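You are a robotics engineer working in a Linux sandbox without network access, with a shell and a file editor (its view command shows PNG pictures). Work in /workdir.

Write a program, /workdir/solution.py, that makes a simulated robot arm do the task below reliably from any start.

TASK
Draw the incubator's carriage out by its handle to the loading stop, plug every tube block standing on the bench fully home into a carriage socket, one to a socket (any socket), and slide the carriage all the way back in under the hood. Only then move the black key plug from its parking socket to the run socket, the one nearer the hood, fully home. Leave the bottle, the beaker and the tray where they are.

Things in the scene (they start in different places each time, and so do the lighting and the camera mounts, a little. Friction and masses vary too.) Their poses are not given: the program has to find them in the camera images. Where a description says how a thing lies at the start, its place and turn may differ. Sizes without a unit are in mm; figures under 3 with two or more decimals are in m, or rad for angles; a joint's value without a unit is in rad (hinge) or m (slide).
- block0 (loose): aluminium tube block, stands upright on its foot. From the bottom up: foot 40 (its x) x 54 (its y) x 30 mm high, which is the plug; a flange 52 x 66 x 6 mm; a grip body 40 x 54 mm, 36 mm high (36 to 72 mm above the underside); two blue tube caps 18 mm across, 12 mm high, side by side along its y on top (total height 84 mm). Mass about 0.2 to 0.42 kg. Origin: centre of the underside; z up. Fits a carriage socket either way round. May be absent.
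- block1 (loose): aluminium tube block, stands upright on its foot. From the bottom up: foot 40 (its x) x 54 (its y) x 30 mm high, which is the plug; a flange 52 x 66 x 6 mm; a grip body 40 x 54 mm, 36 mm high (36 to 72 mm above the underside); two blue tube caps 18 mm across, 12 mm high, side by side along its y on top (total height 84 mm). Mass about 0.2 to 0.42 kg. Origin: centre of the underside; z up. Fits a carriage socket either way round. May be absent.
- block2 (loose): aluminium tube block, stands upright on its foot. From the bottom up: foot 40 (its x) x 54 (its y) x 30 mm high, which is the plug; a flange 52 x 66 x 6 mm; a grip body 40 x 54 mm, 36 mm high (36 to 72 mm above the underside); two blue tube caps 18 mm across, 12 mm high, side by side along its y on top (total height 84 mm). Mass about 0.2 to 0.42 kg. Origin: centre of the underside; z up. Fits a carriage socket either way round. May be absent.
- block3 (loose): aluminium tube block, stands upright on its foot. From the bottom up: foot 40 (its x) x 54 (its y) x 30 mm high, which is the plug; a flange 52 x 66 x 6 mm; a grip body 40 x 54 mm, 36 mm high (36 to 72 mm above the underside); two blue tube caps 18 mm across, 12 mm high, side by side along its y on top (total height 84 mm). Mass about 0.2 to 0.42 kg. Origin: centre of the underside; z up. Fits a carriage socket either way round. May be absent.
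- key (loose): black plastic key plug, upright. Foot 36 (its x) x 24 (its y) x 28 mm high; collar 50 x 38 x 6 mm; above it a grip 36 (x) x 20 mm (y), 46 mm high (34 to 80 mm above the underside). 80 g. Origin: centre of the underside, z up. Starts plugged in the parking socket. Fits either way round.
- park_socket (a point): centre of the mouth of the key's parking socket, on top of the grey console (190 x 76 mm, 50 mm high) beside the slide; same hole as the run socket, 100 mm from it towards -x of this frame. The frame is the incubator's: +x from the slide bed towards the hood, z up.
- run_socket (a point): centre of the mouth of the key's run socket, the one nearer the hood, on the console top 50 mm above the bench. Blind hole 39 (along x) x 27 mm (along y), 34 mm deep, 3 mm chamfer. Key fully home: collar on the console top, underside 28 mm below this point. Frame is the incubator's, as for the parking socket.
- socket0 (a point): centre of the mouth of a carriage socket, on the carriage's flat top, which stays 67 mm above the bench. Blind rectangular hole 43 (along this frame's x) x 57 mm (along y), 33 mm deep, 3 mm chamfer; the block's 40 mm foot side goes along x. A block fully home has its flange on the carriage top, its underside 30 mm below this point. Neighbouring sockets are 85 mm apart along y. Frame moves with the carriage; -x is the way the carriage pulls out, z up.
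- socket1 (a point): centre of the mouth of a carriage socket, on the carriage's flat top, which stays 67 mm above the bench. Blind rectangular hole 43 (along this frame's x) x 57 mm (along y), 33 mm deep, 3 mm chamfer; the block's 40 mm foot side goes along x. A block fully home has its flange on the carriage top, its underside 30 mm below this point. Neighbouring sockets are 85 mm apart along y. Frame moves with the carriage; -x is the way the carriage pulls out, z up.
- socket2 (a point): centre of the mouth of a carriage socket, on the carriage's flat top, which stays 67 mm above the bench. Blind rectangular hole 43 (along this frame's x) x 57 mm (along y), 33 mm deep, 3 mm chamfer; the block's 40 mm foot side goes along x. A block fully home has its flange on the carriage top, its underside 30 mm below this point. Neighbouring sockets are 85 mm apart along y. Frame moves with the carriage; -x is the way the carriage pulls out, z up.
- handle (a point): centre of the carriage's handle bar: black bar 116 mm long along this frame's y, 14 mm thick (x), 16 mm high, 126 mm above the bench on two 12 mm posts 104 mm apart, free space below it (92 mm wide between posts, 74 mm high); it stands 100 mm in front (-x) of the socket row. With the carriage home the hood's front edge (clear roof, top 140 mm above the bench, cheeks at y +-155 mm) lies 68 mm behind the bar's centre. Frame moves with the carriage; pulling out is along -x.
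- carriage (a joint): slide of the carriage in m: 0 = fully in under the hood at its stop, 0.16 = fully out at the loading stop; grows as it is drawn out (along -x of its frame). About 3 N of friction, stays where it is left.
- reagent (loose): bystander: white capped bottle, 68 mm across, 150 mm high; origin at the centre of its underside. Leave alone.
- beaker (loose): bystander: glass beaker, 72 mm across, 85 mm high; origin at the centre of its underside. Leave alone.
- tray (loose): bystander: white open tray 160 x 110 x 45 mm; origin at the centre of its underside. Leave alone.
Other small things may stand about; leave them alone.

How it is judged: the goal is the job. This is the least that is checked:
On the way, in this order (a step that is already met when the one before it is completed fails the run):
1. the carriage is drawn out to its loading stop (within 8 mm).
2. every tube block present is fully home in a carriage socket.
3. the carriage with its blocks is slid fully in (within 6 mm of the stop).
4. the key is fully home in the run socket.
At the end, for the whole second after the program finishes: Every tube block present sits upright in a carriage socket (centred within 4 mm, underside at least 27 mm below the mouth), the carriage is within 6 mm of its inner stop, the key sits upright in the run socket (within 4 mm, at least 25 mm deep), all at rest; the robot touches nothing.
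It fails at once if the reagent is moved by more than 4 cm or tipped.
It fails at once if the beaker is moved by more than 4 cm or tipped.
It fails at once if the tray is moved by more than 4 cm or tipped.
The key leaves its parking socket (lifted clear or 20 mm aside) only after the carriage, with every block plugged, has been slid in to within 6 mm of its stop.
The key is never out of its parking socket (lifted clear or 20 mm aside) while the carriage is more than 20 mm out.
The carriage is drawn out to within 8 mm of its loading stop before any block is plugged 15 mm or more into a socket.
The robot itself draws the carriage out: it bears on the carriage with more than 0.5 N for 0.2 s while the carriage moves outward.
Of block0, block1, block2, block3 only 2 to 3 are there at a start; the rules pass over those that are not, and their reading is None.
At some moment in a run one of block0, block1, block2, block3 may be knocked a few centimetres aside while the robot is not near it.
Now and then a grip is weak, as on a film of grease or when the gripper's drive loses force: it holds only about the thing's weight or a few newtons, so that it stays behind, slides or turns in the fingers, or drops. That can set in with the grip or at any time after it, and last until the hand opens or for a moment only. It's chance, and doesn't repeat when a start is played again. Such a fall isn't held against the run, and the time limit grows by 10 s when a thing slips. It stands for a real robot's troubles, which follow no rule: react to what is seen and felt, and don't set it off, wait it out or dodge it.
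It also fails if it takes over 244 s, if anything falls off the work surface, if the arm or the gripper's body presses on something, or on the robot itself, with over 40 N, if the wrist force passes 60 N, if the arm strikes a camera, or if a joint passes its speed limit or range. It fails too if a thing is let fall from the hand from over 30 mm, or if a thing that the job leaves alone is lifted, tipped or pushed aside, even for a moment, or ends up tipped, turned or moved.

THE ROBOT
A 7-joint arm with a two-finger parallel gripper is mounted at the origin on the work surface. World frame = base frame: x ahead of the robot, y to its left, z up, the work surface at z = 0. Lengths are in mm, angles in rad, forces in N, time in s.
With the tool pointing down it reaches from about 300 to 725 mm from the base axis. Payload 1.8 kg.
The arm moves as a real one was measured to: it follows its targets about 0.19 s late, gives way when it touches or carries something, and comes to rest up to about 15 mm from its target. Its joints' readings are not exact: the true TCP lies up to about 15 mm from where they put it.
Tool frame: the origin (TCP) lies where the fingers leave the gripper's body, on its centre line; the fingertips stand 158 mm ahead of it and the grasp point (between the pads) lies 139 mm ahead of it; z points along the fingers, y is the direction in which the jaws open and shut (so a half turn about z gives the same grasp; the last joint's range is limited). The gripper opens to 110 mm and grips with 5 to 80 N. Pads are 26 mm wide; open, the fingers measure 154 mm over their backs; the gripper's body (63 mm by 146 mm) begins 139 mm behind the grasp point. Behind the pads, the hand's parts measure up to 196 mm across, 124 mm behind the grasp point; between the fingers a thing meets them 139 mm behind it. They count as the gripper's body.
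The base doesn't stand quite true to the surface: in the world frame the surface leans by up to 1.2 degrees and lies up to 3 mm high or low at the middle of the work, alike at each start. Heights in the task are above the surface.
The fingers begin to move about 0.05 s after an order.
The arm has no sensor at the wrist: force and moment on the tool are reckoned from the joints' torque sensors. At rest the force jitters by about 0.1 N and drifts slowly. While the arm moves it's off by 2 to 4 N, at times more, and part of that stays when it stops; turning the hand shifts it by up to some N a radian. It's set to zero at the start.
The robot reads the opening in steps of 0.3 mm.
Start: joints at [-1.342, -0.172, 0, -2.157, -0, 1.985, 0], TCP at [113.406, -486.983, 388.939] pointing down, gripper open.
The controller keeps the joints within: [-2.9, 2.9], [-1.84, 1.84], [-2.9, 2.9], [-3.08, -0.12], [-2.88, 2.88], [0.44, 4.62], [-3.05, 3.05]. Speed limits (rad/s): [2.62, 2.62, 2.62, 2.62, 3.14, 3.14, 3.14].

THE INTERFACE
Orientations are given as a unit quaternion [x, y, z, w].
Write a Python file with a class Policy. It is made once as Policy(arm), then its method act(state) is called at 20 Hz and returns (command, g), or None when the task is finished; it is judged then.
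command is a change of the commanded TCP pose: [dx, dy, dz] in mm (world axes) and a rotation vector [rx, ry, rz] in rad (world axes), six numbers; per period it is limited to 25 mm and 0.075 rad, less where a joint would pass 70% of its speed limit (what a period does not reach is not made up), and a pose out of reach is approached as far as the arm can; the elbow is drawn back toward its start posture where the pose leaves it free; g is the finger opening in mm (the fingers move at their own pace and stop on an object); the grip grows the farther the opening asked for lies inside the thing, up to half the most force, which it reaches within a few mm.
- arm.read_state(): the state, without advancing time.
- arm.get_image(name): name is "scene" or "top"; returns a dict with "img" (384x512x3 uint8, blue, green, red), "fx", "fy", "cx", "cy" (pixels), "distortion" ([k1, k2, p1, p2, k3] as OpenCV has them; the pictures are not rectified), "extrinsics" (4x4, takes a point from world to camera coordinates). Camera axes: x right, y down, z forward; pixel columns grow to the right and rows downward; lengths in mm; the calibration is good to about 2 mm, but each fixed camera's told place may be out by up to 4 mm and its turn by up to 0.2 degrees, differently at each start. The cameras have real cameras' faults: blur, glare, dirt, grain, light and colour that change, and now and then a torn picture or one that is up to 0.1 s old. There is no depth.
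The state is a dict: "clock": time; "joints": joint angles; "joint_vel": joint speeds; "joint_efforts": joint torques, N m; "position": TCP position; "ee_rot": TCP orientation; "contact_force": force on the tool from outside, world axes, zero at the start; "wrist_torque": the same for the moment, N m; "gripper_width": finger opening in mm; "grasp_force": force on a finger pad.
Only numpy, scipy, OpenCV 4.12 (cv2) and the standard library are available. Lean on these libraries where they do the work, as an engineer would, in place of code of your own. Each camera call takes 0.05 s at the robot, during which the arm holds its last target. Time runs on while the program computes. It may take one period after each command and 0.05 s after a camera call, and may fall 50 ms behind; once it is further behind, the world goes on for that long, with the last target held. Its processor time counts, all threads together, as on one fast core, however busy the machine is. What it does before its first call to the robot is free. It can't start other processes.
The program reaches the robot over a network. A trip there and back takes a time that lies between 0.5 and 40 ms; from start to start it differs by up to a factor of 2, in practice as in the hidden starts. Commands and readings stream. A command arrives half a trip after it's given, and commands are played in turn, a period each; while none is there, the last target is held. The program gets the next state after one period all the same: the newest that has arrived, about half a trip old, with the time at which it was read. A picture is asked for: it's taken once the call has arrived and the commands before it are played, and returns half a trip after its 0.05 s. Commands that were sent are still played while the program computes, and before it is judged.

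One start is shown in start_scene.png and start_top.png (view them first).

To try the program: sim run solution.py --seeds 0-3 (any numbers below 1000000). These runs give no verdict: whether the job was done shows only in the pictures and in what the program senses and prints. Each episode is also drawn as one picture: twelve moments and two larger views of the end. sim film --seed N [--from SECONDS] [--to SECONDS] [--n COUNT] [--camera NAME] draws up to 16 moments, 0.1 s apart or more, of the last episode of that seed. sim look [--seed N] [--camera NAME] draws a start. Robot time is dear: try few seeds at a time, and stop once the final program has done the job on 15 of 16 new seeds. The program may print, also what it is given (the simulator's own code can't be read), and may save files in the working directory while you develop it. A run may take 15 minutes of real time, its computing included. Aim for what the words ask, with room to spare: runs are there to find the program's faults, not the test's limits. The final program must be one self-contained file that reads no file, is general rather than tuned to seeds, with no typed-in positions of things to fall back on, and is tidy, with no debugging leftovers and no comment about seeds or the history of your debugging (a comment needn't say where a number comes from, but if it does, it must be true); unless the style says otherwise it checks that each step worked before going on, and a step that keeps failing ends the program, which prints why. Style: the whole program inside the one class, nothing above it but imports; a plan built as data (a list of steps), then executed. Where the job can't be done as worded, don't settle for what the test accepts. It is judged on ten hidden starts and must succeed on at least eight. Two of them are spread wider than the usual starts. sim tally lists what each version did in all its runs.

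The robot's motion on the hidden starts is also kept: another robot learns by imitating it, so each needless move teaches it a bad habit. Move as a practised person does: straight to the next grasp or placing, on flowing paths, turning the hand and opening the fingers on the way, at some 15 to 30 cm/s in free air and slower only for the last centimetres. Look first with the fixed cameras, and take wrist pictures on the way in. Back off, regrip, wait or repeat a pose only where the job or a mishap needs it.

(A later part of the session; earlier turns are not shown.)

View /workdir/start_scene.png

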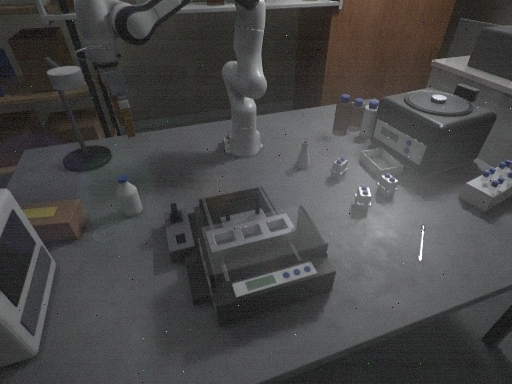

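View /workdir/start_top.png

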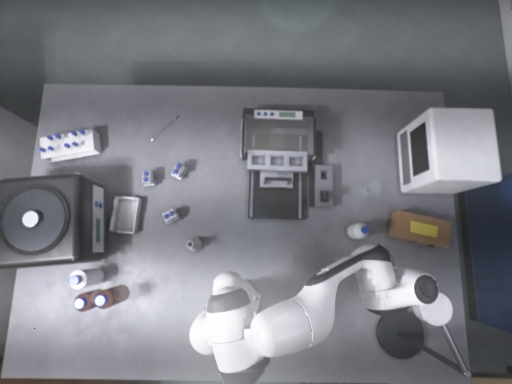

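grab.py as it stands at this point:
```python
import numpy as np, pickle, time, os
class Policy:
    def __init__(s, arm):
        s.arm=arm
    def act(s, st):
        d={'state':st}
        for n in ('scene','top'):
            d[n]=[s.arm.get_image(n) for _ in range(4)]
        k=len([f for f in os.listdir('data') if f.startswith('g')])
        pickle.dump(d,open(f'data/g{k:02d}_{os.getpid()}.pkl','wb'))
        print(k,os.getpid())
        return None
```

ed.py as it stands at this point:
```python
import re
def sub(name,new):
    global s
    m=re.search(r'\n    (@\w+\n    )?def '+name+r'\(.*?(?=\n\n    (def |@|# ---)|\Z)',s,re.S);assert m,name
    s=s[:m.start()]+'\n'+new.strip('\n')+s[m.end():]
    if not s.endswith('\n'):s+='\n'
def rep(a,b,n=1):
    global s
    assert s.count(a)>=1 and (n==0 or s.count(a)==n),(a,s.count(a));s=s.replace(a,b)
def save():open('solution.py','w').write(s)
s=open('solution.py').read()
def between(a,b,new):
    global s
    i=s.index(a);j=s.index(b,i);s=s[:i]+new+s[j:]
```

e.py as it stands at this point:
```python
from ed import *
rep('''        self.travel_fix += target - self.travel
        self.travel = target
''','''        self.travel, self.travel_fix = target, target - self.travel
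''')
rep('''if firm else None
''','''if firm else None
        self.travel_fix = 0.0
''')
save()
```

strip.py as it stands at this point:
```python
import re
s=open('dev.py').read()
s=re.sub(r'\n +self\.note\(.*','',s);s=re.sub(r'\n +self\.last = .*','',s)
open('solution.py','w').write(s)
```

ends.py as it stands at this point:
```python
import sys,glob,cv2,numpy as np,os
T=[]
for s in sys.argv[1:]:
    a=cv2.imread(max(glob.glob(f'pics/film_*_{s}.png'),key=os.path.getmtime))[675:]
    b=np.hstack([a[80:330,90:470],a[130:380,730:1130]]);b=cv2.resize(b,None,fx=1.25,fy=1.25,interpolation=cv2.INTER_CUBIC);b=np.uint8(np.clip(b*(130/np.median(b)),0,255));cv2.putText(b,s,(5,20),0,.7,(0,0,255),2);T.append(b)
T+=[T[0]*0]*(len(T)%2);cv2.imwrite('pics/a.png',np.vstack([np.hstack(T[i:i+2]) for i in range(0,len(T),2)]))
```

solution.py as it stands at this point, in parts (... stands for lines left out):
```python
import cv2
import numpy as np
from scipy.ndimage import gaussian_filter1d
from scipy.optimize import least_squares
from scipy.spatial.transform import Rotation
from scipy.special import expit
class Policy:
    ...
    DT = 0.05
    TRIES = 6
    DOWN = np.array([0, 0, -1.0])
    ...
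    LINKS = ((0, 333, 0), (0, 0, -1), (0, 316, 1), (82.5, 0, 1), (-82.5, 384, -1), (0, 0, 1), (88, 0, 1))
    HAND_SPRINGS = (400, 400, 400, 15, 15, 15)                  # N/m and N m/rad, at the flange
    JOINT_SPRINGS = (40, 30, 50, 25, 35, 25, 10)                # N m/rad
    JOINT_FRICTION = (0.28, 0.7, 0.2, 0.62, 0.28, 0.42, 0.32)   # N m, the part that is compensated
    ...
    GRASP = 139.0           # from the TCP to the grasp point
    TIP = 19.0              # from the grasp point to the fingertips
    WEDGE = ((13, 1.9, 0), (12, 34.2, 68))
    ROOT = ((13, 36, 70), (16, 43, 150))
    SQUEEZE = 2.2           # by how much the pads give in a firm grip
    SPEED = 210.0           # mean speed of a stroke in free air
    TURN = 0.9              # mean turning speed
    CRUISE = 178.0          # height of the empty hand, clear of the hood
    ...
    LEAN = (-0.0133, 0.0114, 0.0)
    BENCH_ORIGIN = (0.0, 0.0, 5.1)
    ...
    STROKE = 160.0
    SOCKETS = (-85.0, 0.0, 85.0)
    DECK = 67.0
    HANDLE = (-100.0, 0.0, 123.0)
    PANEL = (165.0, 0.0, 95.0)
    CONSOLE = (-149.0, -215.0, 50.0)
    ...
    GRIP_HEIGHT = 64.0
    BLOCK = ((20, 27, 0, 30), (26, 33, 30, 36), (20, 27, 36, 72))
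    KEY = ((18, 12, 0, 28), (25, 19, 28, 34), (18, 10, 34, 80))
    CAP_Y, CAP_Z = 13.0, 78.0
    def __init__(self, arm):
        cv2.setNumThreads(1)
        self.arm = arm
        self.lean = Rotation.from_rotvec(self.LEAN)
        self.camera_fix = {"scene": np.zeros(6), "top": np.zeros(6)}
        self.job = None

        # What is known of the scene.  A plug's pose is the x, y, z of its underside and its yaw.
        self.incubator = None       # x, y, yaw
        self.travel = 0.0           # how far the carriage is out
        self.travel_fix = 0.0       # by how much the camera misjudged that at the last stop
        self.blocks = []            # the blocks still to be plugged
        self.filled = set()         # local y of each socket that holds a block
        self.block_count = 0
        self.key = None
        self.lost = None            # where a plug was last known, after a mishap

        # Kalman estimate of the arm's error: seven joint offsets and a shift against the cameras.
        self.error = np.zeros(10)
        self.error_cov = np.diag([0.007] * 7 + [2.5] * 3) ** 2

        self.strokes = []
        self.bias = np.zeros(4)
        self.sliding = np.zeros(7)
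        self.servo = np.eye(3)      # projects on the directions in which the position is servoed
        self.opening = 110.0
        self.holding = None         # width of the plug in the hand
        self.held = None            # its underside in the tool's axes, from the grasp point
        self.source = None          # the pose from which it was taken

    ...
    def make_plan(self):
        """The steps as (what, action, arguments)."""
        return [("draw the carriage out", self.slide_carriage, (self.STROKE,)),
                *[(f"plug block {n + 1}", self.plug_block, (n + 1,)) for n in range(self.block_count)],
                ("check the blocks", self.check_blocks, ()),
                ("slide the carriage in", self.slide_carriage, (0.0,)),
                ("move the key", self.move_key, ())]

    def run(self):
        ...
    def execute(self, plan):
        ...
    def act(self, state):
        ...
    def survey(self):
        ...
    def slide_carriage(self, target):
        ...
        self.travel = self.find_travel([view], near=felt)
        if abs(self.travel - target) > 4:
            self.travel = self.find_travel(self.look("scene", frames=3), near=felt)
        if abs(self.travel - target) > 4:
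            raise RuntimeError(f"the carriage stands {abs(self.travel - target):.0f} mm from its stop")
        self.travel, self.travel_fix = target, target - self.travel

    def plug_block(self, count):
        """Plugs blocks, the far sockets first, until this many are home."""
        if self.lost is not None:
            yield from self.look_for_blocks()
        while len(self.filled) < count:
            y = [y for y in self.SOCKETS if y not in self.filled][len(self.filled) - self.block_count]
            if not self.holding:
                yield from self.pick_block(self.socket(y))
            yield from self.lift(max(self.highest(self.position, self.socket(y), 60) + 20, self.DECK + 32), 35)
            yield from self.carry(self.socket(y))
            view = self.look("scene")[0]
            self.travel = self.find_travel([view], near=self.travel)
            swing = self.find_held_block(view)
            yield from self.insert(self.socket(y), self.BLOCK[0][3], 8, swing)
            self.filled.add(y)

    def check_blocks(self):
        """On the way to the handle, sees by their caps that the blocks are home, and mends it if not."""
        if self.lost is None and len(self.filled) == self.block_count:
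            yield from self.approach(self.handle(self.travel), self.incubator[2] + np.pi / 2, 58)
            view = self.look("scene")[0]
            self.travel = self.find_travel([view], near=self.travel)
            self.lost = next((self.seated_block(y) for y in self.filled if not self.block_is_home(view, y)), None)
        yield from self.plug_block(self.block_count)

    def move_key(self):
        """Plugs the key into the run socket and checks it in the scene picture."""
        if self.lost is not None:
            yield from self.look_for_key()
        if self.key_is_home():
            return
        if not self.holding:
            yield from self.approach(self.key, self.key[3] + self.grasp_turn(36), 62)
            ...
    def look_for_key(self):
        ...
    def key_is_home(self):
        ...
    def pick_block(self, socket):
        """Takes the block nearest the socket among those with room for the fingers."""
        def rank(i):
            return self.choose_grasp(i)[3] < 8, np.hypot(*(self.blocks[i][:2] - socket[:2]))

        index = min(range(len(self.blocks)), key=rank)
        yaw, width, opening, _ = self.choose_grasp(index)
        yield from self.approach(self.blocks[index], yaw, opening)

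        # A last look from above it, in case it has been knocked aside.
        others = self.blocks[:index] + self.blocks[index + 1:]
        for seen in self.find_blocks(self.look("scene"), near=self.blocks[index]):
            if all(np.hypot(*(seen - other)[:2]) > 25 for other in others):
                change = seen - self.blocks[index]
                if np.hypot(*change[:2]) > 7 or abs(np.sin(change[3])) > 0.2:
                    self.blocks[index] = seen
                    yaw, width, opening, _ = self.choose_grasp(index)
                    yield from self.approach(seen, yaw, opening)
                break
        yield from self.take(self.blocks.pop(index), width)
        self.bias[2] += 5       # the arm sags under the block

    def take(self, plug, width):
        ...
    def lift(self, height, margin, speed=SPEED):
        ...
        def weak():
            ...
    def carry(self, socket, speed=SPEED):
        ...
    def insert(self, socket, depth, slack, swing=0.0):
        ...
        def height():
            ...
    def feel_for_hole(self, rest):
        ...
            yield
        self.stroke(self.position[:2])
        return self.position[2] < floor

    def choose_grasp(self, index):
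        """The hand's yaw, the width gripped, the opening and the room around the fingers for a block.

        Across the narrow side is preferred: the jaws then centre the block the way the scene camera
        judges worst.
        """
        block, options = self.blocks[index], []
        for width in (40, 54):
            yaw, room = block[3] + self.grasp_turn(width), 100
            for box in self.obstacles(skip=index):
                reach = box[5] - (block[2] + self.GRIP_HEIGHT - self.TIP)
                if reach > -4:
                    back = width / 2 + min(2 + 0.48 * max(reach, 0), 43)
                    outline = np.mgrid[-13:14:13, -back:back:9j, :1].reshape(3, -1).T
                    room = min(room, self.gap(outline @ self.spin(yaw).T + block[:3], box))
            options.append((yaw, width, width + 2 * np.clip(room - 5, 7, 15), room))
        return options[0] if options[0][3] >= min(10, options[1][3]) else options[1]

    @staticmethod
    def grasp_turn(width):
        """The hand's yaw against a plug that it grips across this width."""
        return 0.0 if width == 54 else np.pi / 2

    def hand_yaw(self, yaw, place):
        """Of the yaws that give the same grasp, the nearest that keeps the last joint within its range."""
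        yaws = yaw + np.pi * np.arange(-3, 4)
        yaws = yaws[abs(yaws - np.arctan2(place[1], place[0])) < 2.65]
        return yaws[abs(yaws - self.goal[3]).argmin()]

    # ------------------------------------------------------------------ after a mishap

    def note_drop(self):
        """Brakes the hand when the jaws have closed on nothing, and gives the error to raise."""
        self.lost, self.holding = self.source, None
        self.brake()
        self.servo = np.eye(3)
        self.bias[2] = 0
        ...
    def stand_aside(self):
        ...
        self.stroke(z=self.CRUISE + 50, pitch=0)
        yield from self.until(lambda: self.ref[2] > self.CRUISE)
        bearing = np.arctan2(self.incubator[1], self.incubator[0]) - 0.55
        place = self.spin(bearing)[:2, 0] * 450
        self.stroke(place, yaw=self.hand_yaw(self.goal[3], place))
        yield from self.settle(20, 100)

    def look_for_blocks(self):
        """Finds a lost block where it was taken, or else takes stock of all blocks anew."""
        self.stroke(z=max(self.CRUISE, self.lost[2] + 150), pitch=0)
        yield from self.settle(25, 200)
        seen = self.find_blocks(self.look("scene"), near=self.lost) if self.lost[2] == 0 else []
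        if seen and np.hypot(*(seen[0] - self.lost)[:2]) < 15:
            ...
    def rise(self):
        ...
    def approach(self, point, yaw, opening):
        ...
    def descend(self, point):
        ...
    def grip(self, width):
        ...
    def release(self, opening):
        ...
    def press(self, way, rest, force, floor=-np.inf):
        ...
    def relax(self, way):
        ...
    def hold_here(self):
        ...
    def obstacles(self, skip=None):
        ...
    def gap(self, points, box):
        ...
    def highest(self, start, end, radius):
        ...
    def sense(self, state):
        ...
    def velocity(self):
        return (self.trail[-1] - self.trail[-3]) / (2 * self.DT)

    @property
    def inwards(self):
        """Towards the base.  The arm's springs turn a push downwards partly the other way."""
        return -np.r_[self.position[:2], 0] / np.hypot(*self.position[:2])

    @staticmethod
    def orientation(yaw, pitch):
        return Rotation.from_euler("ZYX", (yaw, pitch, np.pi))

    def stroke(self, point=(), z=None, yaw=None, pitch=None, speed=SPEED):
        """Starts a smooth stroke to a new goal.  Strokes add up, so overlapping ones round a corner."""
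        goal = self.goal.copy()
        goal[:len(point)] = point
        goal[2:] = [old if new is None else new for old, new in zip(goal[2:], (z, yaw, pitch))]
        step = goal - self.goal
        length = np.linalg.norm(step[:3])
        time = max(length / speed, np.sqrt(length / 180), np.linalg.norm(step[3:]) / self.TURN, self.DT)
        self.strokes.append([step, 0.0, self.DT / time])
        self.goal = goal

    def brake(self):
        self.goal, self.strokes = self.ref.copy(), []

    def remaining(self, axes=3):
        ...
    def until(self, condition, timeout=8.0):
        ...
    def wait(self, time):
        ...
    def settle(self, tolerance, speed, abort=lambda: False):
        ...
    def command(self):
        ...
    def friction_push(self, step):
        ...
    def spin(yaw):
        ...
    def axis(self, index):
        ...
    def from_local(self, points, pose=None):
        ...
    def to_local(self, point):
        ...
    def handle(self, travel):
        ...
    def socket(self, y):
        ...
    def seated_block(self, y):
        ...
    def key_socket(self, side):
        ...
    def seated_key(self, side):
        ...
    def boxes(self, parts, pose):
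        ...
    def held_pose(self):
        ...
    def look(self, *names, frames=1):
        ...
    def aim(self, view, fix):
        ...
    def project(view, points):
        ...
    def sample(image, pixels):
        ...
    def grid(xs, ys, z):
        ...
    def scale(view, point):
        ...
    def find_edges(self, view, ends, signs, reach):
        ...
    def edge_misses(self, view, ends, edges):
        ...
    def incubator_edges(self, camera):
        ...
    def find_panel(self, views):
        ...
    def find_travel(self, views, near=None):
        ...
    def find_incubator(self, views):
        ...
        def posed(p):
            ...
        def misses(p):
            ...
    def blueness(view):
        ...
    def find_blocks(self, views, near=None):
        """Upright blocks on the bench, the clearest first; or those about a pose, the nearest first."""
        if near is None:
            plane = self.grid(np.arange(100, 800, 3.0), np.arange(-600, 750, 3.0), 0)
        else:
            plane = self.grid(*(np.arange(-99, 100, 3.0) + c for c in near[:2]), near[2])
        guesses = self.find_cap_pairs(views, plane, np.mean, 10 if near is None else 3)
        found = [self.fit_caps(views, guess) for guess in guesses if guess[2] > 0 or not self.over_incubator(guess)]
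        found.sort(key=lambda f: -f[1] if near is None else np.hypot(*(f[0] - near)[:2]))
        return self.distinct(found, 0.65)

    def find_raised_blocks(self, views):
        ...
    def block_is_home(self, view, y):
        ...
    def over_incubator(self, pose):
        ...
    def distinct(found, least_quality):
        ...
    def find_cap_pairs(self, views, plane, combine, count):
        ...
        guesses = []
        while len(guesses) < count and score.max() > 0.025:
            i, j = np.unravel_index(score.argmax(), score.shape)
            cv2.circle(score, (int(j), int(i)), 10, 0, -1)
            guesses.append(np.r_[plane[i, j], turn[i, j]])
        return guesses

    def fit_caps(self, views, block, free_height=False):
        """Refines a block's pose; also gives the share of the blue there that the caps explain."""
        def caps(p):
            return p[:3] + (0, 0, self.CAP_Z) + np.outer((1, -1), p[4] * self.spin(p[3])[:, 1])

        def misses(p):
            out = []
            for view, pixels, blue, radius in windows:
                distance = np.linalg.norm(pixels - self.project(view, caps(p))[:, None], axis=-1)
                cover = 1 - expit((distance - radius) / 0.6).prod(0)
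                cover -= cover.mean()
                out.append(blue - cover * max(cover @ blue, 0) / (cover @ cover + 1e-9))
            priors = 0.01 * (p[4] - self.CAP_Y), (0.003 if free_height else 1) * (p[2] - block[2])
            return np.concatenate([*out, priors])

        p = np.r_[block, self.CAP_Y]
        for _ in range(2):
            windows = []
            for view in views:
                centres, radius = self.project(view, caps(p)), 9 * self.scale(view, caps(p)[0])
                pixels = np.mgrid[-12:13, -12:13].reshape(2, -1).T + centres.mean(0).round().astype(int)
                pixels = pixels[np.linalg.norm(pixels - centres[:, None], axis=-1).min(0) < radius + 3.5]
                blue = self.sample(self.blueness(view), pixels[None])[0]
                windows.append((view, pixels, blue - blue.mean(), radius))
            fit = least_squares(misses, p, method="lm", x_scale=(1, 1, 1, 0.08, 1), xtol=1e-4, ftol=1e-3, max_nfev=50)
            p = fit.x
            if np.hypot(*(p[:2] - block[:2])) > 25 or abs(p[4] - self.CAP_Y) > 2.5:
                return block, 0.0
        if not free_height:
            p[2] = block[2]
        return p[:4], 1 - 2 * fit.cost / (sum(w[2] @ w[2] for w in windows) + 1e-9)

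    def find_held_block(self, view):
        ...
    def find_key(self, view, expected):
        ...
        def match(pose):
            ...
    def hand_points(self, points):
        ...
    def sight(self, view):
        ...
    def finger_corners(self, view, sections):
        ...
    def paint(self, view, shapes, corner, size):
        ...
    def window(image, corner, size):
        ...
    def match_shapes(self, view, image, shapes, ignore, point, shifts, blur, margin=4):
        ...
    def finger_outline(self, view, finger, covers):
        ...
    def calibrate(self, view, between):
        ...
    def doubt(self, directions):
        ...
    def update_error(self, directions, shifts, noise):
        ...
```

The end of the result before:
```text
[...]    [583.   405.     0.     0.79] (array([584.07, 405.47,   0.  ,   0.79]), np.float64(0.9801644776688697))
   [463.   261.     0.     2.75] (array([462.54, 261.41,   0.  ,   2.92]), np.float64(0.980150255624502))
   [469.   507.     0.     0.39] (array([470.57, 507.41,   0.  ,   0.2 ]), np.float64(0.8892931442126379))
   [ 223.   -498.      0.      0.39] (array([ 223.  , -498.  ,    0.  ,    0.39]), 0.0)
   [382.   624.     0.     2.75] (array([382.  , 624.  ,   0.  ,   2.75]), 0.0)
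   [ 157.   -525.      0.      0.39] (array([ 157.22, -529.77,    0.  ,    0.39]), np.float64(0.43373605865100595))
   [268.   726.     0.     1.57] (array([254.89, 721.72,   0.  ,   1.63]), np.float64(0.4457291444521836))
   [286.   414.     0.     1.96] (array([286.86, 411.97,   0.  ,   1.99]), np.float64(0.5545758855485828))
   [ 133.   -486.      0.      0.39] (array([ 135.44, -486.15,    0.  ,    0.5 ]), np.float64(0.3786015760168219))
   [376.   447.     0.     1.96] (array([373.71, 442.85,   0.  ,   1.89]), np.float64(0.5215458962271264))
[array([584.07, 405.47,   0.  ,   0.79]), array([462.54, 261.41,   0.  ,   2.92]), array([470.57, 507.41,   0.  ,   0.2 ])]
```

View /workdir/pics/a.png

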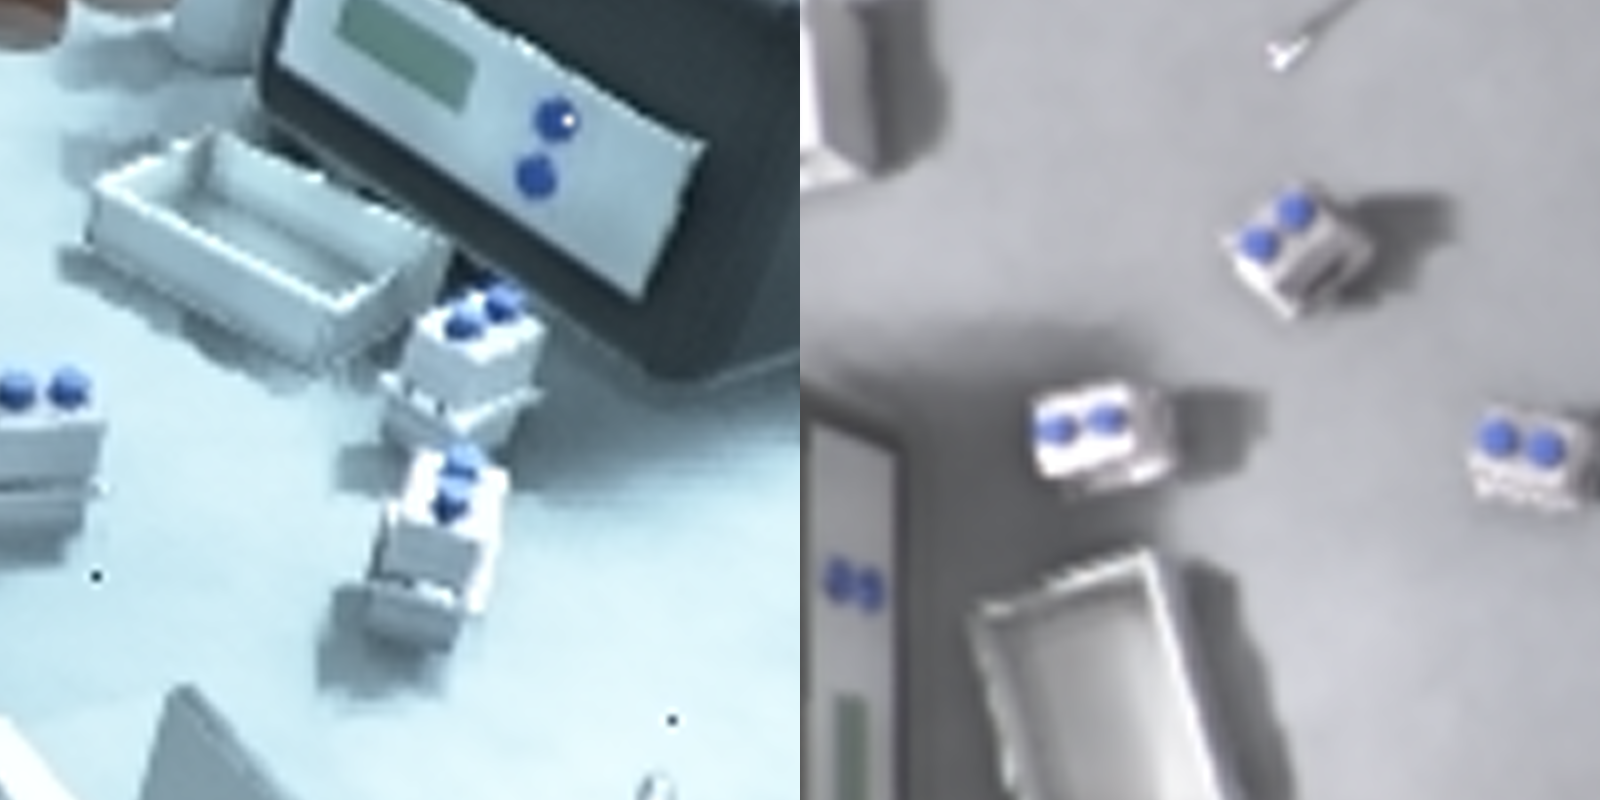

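```bash
cd /workdir && sed -i "s/k=len(.*/k=50/" grab.py && sim run grab.py --seeds 200-229 | grep -c ran; cat > t13.py <<'EOF'
import pickle,glob,numpy as np,cv2,time,sys,os
from solution import Policy
np.set_printoptions(precision=2,suppress=True,linewidth=200)
class Arm:
    def __init__(s,d):s.d=d;s.i=0
    def get_image(s,n):s.i+=1;return s.d[n][s.i%4]
def mk(mode):
    def blueness(view):
        if "blue" not in view:
            img=view["img"]
            if mode[0]:
                m=np.median(img[130:300:4,100:420:4].reshape(-1,3),axis=0);img=img*np.float32(m.mean()/m)
                if mode[0]==2: img=np.minimum(img,np.float32((255*m.mean()/m).min()))
            b,g,r=cv2.split(img)
            blue=(b-[(g+r)/2,np.maximum(g,r),g][mode[1]])/(b+mode[2])
            usual=cv2.medianBlur(np.clip(blue*200+128,0,255).astype(np.uint8),21)
            view["blue"]=blue-(usual.astype(np.float32)-128)/200
        return view["blue"]
    return blueness
if not os.path.exists('data/inc.pkl'):
    o=[]
    for f in sorted(glob.glob('data/g*')):
        p=Policy(Arm(pickle.load(open(f,'rb'))));v=p.look('scene','top',frames=3)
        try:p.find_incubator(v)
        except RuntimeError as e:print(f,e);continue
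        print(p.incubator,'%.1f'%p.travel,end='; ');o.append((p.incubator,v))
    pickle.dump(o,open('data/inc.pkl','wb'))
D=pickle.load(open('data/inc.pkl','rb'))
if __name__=='__main__':
  truth=[]
  for inc,v in D:
    p=Policy(None);p.incubator=inc;p.blueness=mk((2,1,38));truth.append(p.find_blocks([dict(x) for x in v]))
  print([len(t) for t in truth]);pickle.dump(truth,open('data/truth.pkl','wb'))
  for mode in [(0,0,38),(2,0,38),(2,1,38),(2,1,80),(2,2,38),(2,0,80)]:
    print(mode)
    for sel in(slice(0,2),slice(0,1),slice(1,2)):
        real,false,err=[],[],[]
        for k,(inc,v) in enumerate(D):
            p=Policy(None);p.incubator=inc;p.blueness=mk(mode);Q=[];fc=p.fit_caps
            p.fit_caps=lambda *a:(Q.append(fc(*a)),Q[-1])[1]
            p.find_blocks([dict(x) for x in v[sel]])
            for t in truth[k]:
                c=[(q,np.hypot(*(b-t)[:2])) for b,q in Q if np.hypot(*(b-t)[:2])<15]+[(0,0)];real.append(max(c)[0]);err.append(max(c)[1])
            false+=[q for b,q in Q if all(np.hypot(*(b-t)[:2])>40 for t in truth[k])]
        print('  real',np.sort(real)[:8],'false',np.sort(false)[-5:],'err %.2f'%np.mean(err))
EOF
OMP_NUM_THREADS=1 python3 t13.py
```

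```text
30
[730.25  -1.09   0.14] 32.3; [ 702.75 -208.12   -0.15] 33.4; [705.81 -79.17  -0.12] 17.0; [721.34 -48.31   0.03] 44.5; [ 725.36 -137.36   -0.13] 53.3; [718.15  37.73  -0.06] 2.8; [630.36 -57.22  -0.04] 41.0; [707.71 -40.29  -0.08] 48.8; [666.27 -14.3    0.08] 6.9; [ 726.51 -106.07    0.08] 1.9; [ 752.42 -130.18   -0.11] 26.5; [ 669.17 -202.45   -0.14] 57.4; [690.13 -73.53  -0.07] 54.9; [ 659.95 -114.12   -0.1 ] 53.7; [737.43 -80.2    0.11] 28.6; [ 706.51 -146.09   -0.14] 28.0; [752.93   4.5    0.03] 58.7; [ 727.49 -143.16    0.03] 54.4; [ 719.67 -107.37    0.06] 13.5; [ 725.09 -127.17   -0.1 ] 4.3; [ 694.27 -135.89   -0.08] 43.2; [694.6  -26.5   -0.08] 59.5; [ 696.1  -116.81   -0.09] 24.1; [686.94 -96.52  -0.05] 38.5; [ 691.99 -161.33    0.02] 40.2; [727.54  -4.5    0.01] 17.2; [707.12 -98.37  -0.15] 6.1; [ 687.24 -184.08    0.04] 49.3; [694.27 -80.22   0.04] 6.6; [724.78 -19.71   0.09] 14.6; [717.44 -68.77  -0.03] 16.3; [ 654.68 -134.91    0.12] 27.8; [ 737.33 -131.2     0.1 ] 53.3; [739.01 -38.37   0.03] 2.5; [728.51  -6.34   0.05] 55.1; [723.07 -54.     0.04] 44.7; [ 678.67 -104.7     0.15] 42.9; [ 715.86 -182.9     0.12] 52.1; [ 632.15 -190.4     0.05] 5.9; [705.61 -28.58   0.11] 34.2; [732.04 -68.11  -0.06] 20.5; [697.48 -54.92  -0.12] 21.4; [ 651.38 -171.39   -0.08] 21.2; [740.86 -29.79   0.1 ] 47.8; [713.07 -87.04  -0.04] 7.8; [ 732.82 -111.18   -0.07] 7.5; [ 736.63 -124.18   -0.06] 24.8; [3, 3, 2, 2, 2, 2, 2, 2, 3, 3, 3, 2, 3, 3, 2, 2, 3, 2, 2, 3, 3, 2, 3, 3, 3, 3, 3, 3, 2, 3, 3, 2, 3, 2, 3, 2, 2, 2, 2, 3, 2, 2, 3, 2, 3, 3, 3]
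(0, 0, 38)
  real [0.63 0.72 0.74 0.75 0.75 0.76 0.76 0.78] false [0.02 0.28 0.42 0.44 0.47] err 0.15
  real [0.   0.   0.   0.   0.   0.   0.   0.52] false [0.   0.16 0.46 0.53 0.64] err 1.87
  real [0.   0.   0.   0.62 0.71 0.72 0.72 0.75] false [0.54 0.55 0.55 0.58 0.67] err 1.19
(2, 0, 38)
  real [0.66 0.76 0.79 0.81 0.82 0.82 0.82 0.83] false [0.07 0.29 0.41 0.44 0.45] err 0.13
  real [0.   0.   0.   0.   0.   0.   0.   0.38] false [0.08 0.4  0.41 0.51 0.67] err 1.87
  real [0.   0.   0.57 0.57 0.58 0.68 0.75 0.75] false [0.55 0.55 0.58 0.62 0.64] err 1.18
(2, 1, 38)
  real [0.7  0.75 0.76 0.78 0.8  0.81 0.81 0.81] false [0.09 0.35 0.37 0.38 0.51] err 0.00
  real [0.   0.   0.   0.   0.   0.   0.41 0.57] false [0.   0.   0.08 0.62 0.63] err 1.87
  real [0.   0.   0.52 0.57 0.58 0.7  0.76 0.76] false [0.53 0.54 0.56 0.59 0.6 ] err 1.19
(2, 1, 80)
  real [0.74 0.76 0.76 0.8  0.8  0.8  0.8  0.81] false [0.51 0.56 0.65 0.67 0.79] err 0.19
  real [0.   0.   0.   0.   0.   0.   0.41 0.57] false [0.57 0.6  0.66 0.71 0.82] err 2.18
  real [0.   0.   0.52 0.57 0.58 0.7  0.76 0.76] false [0.54 0.54 0.56 0.56 0.58] err 1.16
(2, 2, 38)
  real [0.71 0.76 0.8  0.81 0.81 0.81 0.82 0.82] false [0.35 0.35 0.41 0.46 0.47] err 0.08
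  real [0.   0.   0.   0.   0.   0.   0.   0.36] false [0.22 0.33 0.35 0.36 0.51] err 1.83
  real [0.   0.   0.54 0.54 0.56 0.67 0.74 0.74] false [0.52 0.52 0.52 0.52 0.59] err 1.21
(2, 0, 80)
  real [0.7  0.76 0.81 0.82 0.82 0.83 0.83 0.83] false [0.01 0.36 0.39 0.45 0.79] err 0.23
  real [0.   0.   0.   0.   0.   0.38 0.66 0.78] false [0.53 0.55 0.57 0.58 0.83] err 2.20
  real [0.   0.   0.57 0.58 0.58 0.68 0.75 0.76] false [0.53 0.54 0.56 0.59 0.62] err 1.15
```

```bash
cd /workdir && cp dev.py solution.py && cat > e.py <<'EOF'
from ed import *
sub('blueness','''
    @staticmethod
    def blueness(view):
        """How much bluer than its surroundings each pixel is, the middle of the picture taken as grey."""
        if "blue" not in view:
            cast = np.median(view["img"][130:300:4, 100:420:4], axis=(0, 1)) + 1
            gains = cast.mean() / cast
            b, g, _ = cv2.split(np.minimum(view["img"] * gains, 255 * gains.min()))
            blue = (b - g) / (b + 38)
            usual = cv2.medianBlur(np.clip(blue * 200 + 128, 0, 255).astype(np.uint8), 21)
            view["blue"] = blue - (usual.astype(np.float32) - 128) / 200
        return view["blue"]
''')
rep("self.distinct(found, 0.65)","self.distinct(found, 0.6)")
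save()
EOF
python3 e.py; cp solution.py dev.py; python3 strip.py; cat > t14.py <<'EOF'
import pickle,numpy as np,cv2
from solution import Policy
np.set_printoptions(precision=2,suppress=True,linewidth=200)
D=pickle.load(open('data/inc.pkl','rb'));T=[]
for k,(inc,v) in enumerate(D):
    p=Policy(None);p.incubator=inc;Q=[];fc=p.fit_caps;p.fit_caps=lambda *a:(Q.append(fc(*a)),Q[-1])[1];b=p.find_blocks(v);p.fit_caps=fc
    for x,q in Q:
        if .2<q<.83: f,qf=fc(v,x,True);print(k,x,'%.2f'%q,'free z %.0f q %.2f'%(f[2],qf),'views %.2f %.2f'%(fc(v[:1],x)[1],fc(v[1:],x)[1]))
    a=p.sample(v[1]['img'],p.project(v[1],p.grid(np.arange(750,200,-2.5),np.arange(650,50,-2.5),78)));a=np.uint8(np.clip(a*150/np.median(a),0,255))
    for x in b:cv2.circle(a,(int((650-x[1])/2.5),int((750-x[0])/2.5)),19,(0,255,0))
    cv2.putText(a,str(k),(3,15),0,.5,(0,0,255));T.append(a)
T+=[T[0]*0];cv2.imwrite('pics/a.png',np.vstack([np.hstack(T[i:i+8]) for i in range(0,48,8)]))
EOF
OMP_NUM_THREADS=1 python3 t14.py
```

View /workdir/pics/a.png

```text
3 [ 155.77 -534.64    0.      3.57] 0.26 free z 0 q 0.26 views 0.00 0.43
4 [279.13 589.02   0.     1.69] 0.20 free z -20 q 0.30 views 0.00 0.32
5 [459.29 401.48   0.     2.9 ] 0.82 free z 1 q 0.82 views 0.83 0.82
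5 [260.26 541.15   0.     1.36] 0.22 free z 0 q 0.24 views 0.24 0.09
6 [ 132.21 -491.73    0.      0.13] 0.46 free z -7 q 0.48 views 0.00 0.47
6 [ 120.98 -469.85    0.      0.72] 0.31 free z -7 q 0.33 views 0.00 0.33
10 [313.98 592.71   0.     1.75] 0.42 free z -15 q 0.47 views 0.00 0.54
16 [470.26 506.61   0.     0.25] 0.71 free z 0 q 0.71 views 0.00 0.87
17 [306.56 593.07   0.     1.69] 0.26 free z -22 q 0.32 views 0.00 0.39
18 [314.61 686.4    0.     1.06] 0.24 free z -9 q 0.27 views 0.00 0.00
18 [212.97 683.4    0.     0.26] 0.28 free z 0 q 0.27 views 0.00 0.28
18 [253.69 708.04   0.     0.63] 0.32 free z 0 q 0.32 views 0.00 0.32
18 [328.42 668.24   0.     0.61] 0.26 free z 7 q 0.35 views 0.00 0.26
19 [439.19 489.18   0.     0.57] 0.81 free z 0 q 0.81 views 0.92 0.00
20 [ 136.54 -518.01    0.      0.5 ] 0.33 free z 0 q 0.33 views -0.00 0.50
21 [569.36 246.92   0.     1.59] 0.82 free z -1 q 0.82 views 0.82 0.92
30 [556.25 326.15   0.     0.24] 0.82 free z -1 q 0.81 views 0.94 0.55
31 [355.24 316.     0.     1.97] 0.81 free z 4 q 0.85 views 0.87 0.90
31 [ 133.39 -484.35    0.      0.52] 0.41 free z 3 q 0.40 views 0.00 0.43
32 [592.26 271.03   0.     1.02] 0.81 free z 4 q 0.86 views 0.97 0.91
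32 [355.63 349.46   0.     2.57] 0.82 free z 2 q 0.84 views 0.93 0.81
34 [518.06 477.46   0.     2.11] 0.76 free z 5 q 0.82 views 0.87 0.74
36 [435.76 605.8    0.     1.66] 0.47 free z -2 q 0.47 views 0.46 0.50
40 [316.84 682.06   0.     0.97] 0.35 free z -9 q 0.29 views 0.00 0.00
40 [246.89 659.6    0.     1.39] 0.30 free z 0 q 0.30 views 0.00 0.33
41 [ 139.17 -502.34    0.      0.53] 0.35 free z -8 q 0.42 views 0.00 0.46
```

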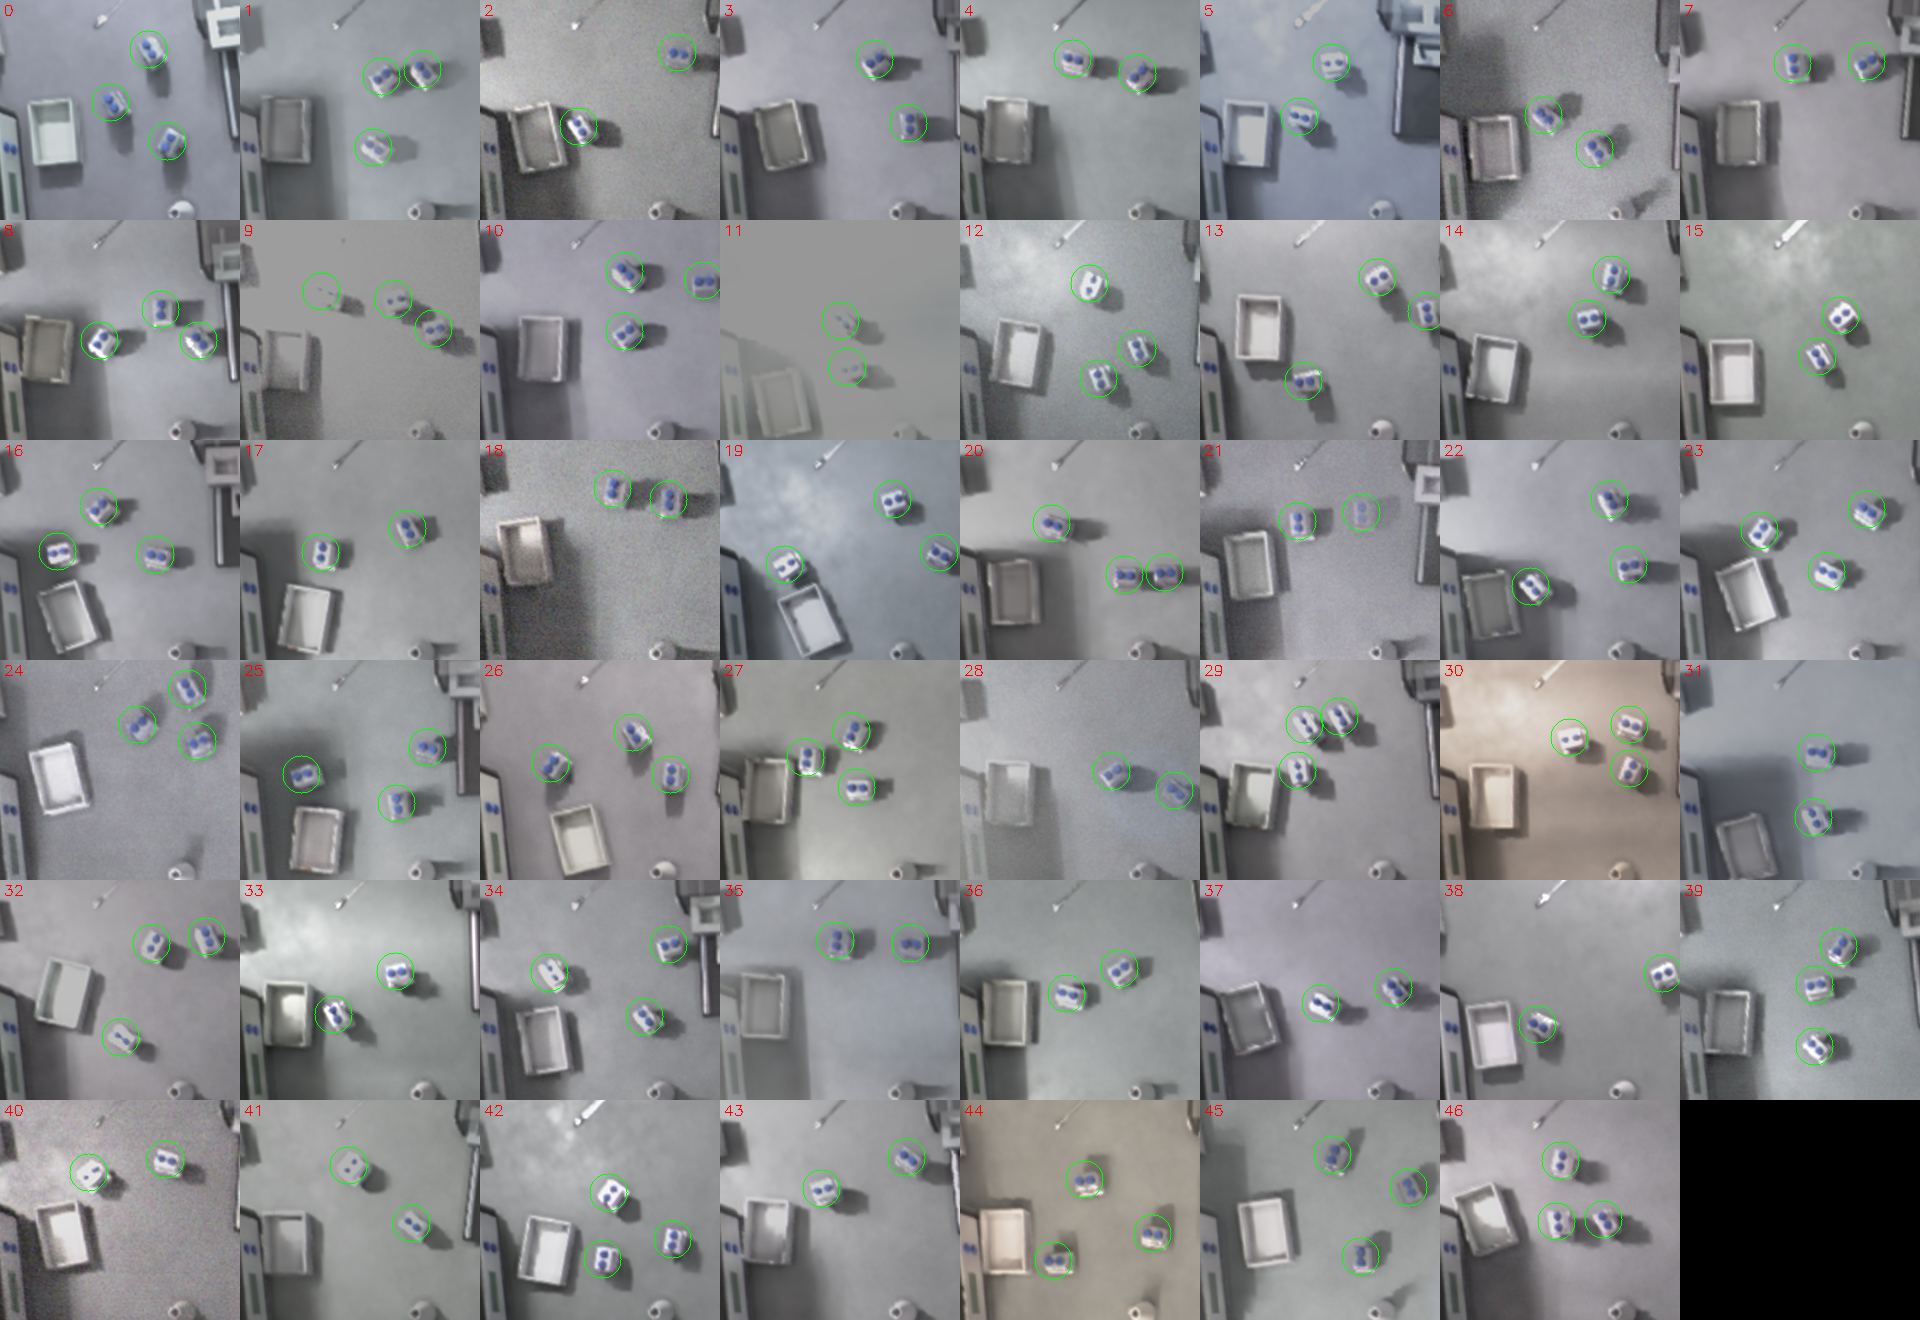

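```bash
cd /workdir && cp dev.py solution.py && cat > e.py <<'EOF'
from ed import *
sub('look_for_blocks','''
    def look_for_block(self):
        """Sees whether a lost block has stayed on the bench where it was taken."""
        lost, self.lost = self.lost, None
        if lost[2] == 0:
            self.stroke(z=max(self.CRUISE, self.goal[2]), pitch=0)
            yield from self.settle(25, 200)
            seen = self.find_blocks(self.look("scene"), near=lost)
            self.blocks += [block for block in seen if np.hypot(*(block - lost)[:2]) < 15]

    def take_stock(self):
        """Finds all blocks anew with both cameras: on the bench, on the carriage, or home."""
        yield from self.stand_aside()
        views = self.look("scene", "top", frames=3)
        self.travel = self.find_travel(views)
        self.blocks = self.find_blocks(views)
        self.filled |= {y for y in self.SOCKETS if self.block_is_home(views[0], y)}
        for block in self.find_raised_blocks(views):
            y = min(self.SOCKETS, key=lambda y: np.linalg.norm(self.socket(y) - block[:3]))
            offset = (block - self.seated_block(y))[:3]
            if np.linalg.norm(offset) < 7:
                self.filled.add(y)
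            else:
                self.blocks.append(block)
                if np.hypot(*offset[:2]) < 30:
                    self.filled.discard(y)
        self.note('stock', self.blocks, self.filled)
        if self.blocks_known() < self.block_count:
            raise RuntimeError("a block is nowhere to be seen standing upright")
        self.block_count = min(self.blocks_known(), len(self.SOCKETS))

    def blocks_known(self):
        return len(self.blocks) + len(self.filled) + bool(self.holding)
''')
rep('''            yield from self.look_for_blocks()
''','''            yield from self.look_for_block()
        if self.blocks_known() < self.block_count:
            yield from self.take_stock()
''')
sub('check_blocks','''
    def check_blocks(self):
        """On the way to the handle, sees that the blocks are home and none is left, and mends it if not."""
        if len(self.filled) == self.block_count:
            yield from self.approach(self.handle(self.travel), self.incubator[2] + np.pi / 2, 58)
            view = self.look("scene")[0]
            self.travel = self.find_travel([view], near=self.travel)
            left = len(self.filled) < len(self.SOCKETS) and self.find_blocks([view])
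            if left or not all(self.block_is_home(view, y) for y in self.filled):
                yield from self.take_stock()
        yield from self.plug_block(self.block_count)
''')
rep('''        found = [self.fit_caps(views, guess) for guess in guesses if guess[2] > 0 or not self.over_incubator(guess)]
''','''        found = [self.fit_block(views, guess) for guess in guesses if guess[2] > 0 or not self.over_incubator(guess)]
''')
rep('''    def fit_caps(self''','''    def fit_block(self, views, guess):
        """Fits a block in all views, or in one alone, more strictly, where glare or dirt spoils the other."""
        fits = [self.fit_caps(views, guess)]
        if fits[0][1] < 0.65 and len(views) > 1:
            fits += [(block, 0.8 * quality) for block, quality in (self.fit_caps([view], guess) for view in views)]
        return max(fits, key=lambda fit: fit[1])

    def fit_caps(self''')
rep('''        yield from self.take(self.blocks.pop(index), width)
''','''        self.awkward = width
        yield from self.take(self.blocks.pop(index), width)
        self.awkward = None
''')
rep("        for width in (40, 54):","        for width in (54, 40) if self.awkward == 40 else (40, 54):")
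rep('''        Across the narrow side is preferred: the jaws then centre the block the way the scene camera
        judges worst.''','''        Across the narrow side is preferred, unless that has just failed: the jaws then centre the
        block the way the scene camera judges worst.''')
rep('''        self.source = None  ''','''        self.awkward = None         # the width across which a block could not be taken
        self.source = None  ''')
save()
EOF
python3 e.py; cp solution.py dev.py; python3 strip.py; cat > t15.py <<'EOF'
import pickle,numpy as np,glob,time
from solution import Policy
import t13
np.set_printoptions(precision=1,suppress=True,linewidth=200)
tr=pickle.load(open('data/truth.pkl','rb'));t=time.time()
def f(inc,v):
    p=Policy(None);p.incubator=inc;return len(p.find_blocks(v))
print([k for k,(inc,v) in enumerate(t13.D) if f(inc,v)!=len(tr[k])],(time.time()-t)/47)
class A:
    def __init__(s,st):s.read_state=lambda:st
for n in sorted(glob.glob('runs/s*.pkl')):
    d=pickle.load(open(n,'rb'))
    for sh in d['shots']:
        v=sh['views'][0];v['img']=v['img'].astype(np.float32);v.pop('blue',None)
        if sh['who']=='check_blocks':
            p=Policy(None);p.incubator=d['inc'];t=time.time();print(n,'left',p.find_blocks([v]),'%.2f'%(time.time()-t))
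        if sh['who']=='plug_block':
            o=[]
            for old in(1,0):
                p=Policy(A(sh['state']));p.incubator=d['inc'];p.error=sh['error'];p.holding=40 if sh['state']['gripper_width']<45 else 54;p.held=np.array([0,0,63.])
                if old:p.blueness=t13.mk((0,0,38))
                s=p.find_held_block(dict(v));o.append(np.r_[p.held[::2],s*100])
            print('   ',*o)
EOF
OMP_NUM_THREADS=1 python3 t15.py
```

```text
[] 0.7582965201519906
    [16.9 62.3 13.5] [16.9 62.3 13.5]
    [ 1.7 60.5  1.5] [ 1.7 60.5  1.5]
    [ 0.4 60.5  3. ] [ 0.7 61.5  1.5]
    [ 0. 63.  0.] [ 0. 63.  0.]
    [-3. 63.  0.] [-3. 63.  0.]
    [-3.8 61.5  1.5] [-2.3 63.   1.5]
    [ 1.5 63.   0. ] [ 1.5 63.   0. ]
    [-4.4 70.8  7.5] [-4.4 70.8  7.5]
    [ 4.7 63.   1.5] [ 4.7 63.   1.5]
    [-7.7 64.  -1.5] [-7.7 64.  -1.5]
    [-2.7 64.  -1.5] [-2.7 64.  -1.5]
    [-5.6 71.9  6. ] [-5.6 70.9  6. ]
    [-1.5 63.   0. ] [-1.5 63.   0. ]
    [ 5.  66.5  0. ] [ 3.5 65.5  0. ]
    [-0.5 66.5  0. ] [-0.5 66.5  0. ]
    [-19.5  76.    0. ] [-19.5  76.    0. ]
    [25.3 78.7  9. ] [25.3 78.7  9. ]
    [ 0.  66.5  0. ] [ 0.  66.5  0. ]
    [-0.8 69.5  1.5] [-0.8 69.5  1.5]
    [-0.2 63.  -1.5] [-0.2 63.  -1.5]
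    [-4.2 63.  -1.5] [-4.2 63.  -1.5]
    [ 0. 68.  0.] [-0.2 68.  -1.5]
    [-3.3 65.5  1.5] [-3.5 66.5  0. ]
    [-5. 63.  0.] [-5. 63.  0.]
    [ 2.  60.5  0. ] [ 2.  60.5  0. ]
    [-1.  60.5  0. ] [-1.  60.5  0. ]
    [ 2.3 62.  -1.5] [ 2.3 62.  -1.5]
runs/s10.pkl left [] 0.20
    [-1.5 67.   0. ] [-1.5 67.   0. ]
    [-0.5 63.   0. ] [-0.5 63.   0. ]
runs/s11.pkl left [] 0.24
    [-0.5 63.   0. ] [ 0.2 64.   1.5]
    [ 4.8 64.5 -1.5] [ 5.5 64.   0. ]
    [-2.4 66.5 -3. ] [-2.4 66.5 -3. ]
runs/s12.pkl left [] 0.17
    [ 5.5 62.   0. ] [ 6.  61.5  0. ]
    [-0.5 65.5  0. ] [-0.5 65.5  0. ]
    [ 0.2 68.   1.5] [ 3. 67.  0.]
runs/s13.pkl left [] 0.16
    [-3. 63.  0.] [-3. 63.  0.]
    [-0.5 64.   0. ] [-0.5 64.   0. ]
runs/s14.pkl left [] 0.16
    [-2.  61.5  0. ] [-1.5 60.5  0. ]
    [ 0.4 64.   3. ] [ 0.4 64.   3. ]
runs/s15.pkl left [] 0.20
    [ 3.  61.5  0. ] [ 2.5 60.5  0. ]
    [-2.5 67.   0. ] [-1.8 66.5  1.5]
runs/s2.pkl left [] 0.23
    [ 1. 62.  0.] [ 1. 62.  0.]
    [ 1. 63.  0.] [ 1. 63.  0.]
    [ 3.5 62.   0. ] [ 3.5 62.   0. ]
    [ 1.  66.5  0. ] [ 1.  66.5  0. ]
    [ 2.5 63.   0. ] [ 1.7 62.   1.5]
    [-1. 62.  0.] [-1. 62.  0.]
    [ 1.5 58.   0. ] [ 1.5 58.   0. ]
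    [ 1. 63.  0.] [ 0.5 62.   0. ]
    [-1.  64.5  0. ] [-1.  65.5  0. ]
    [ 1. 64.  0.] [ 1. 64.  0.]
    [ 3. 63.  0.] [ 3. 63.  0.]
    [-1.5 65.5  0. ] [-0.8 66.5  1.5]
runs/s9.pkl left [] 0.21
```

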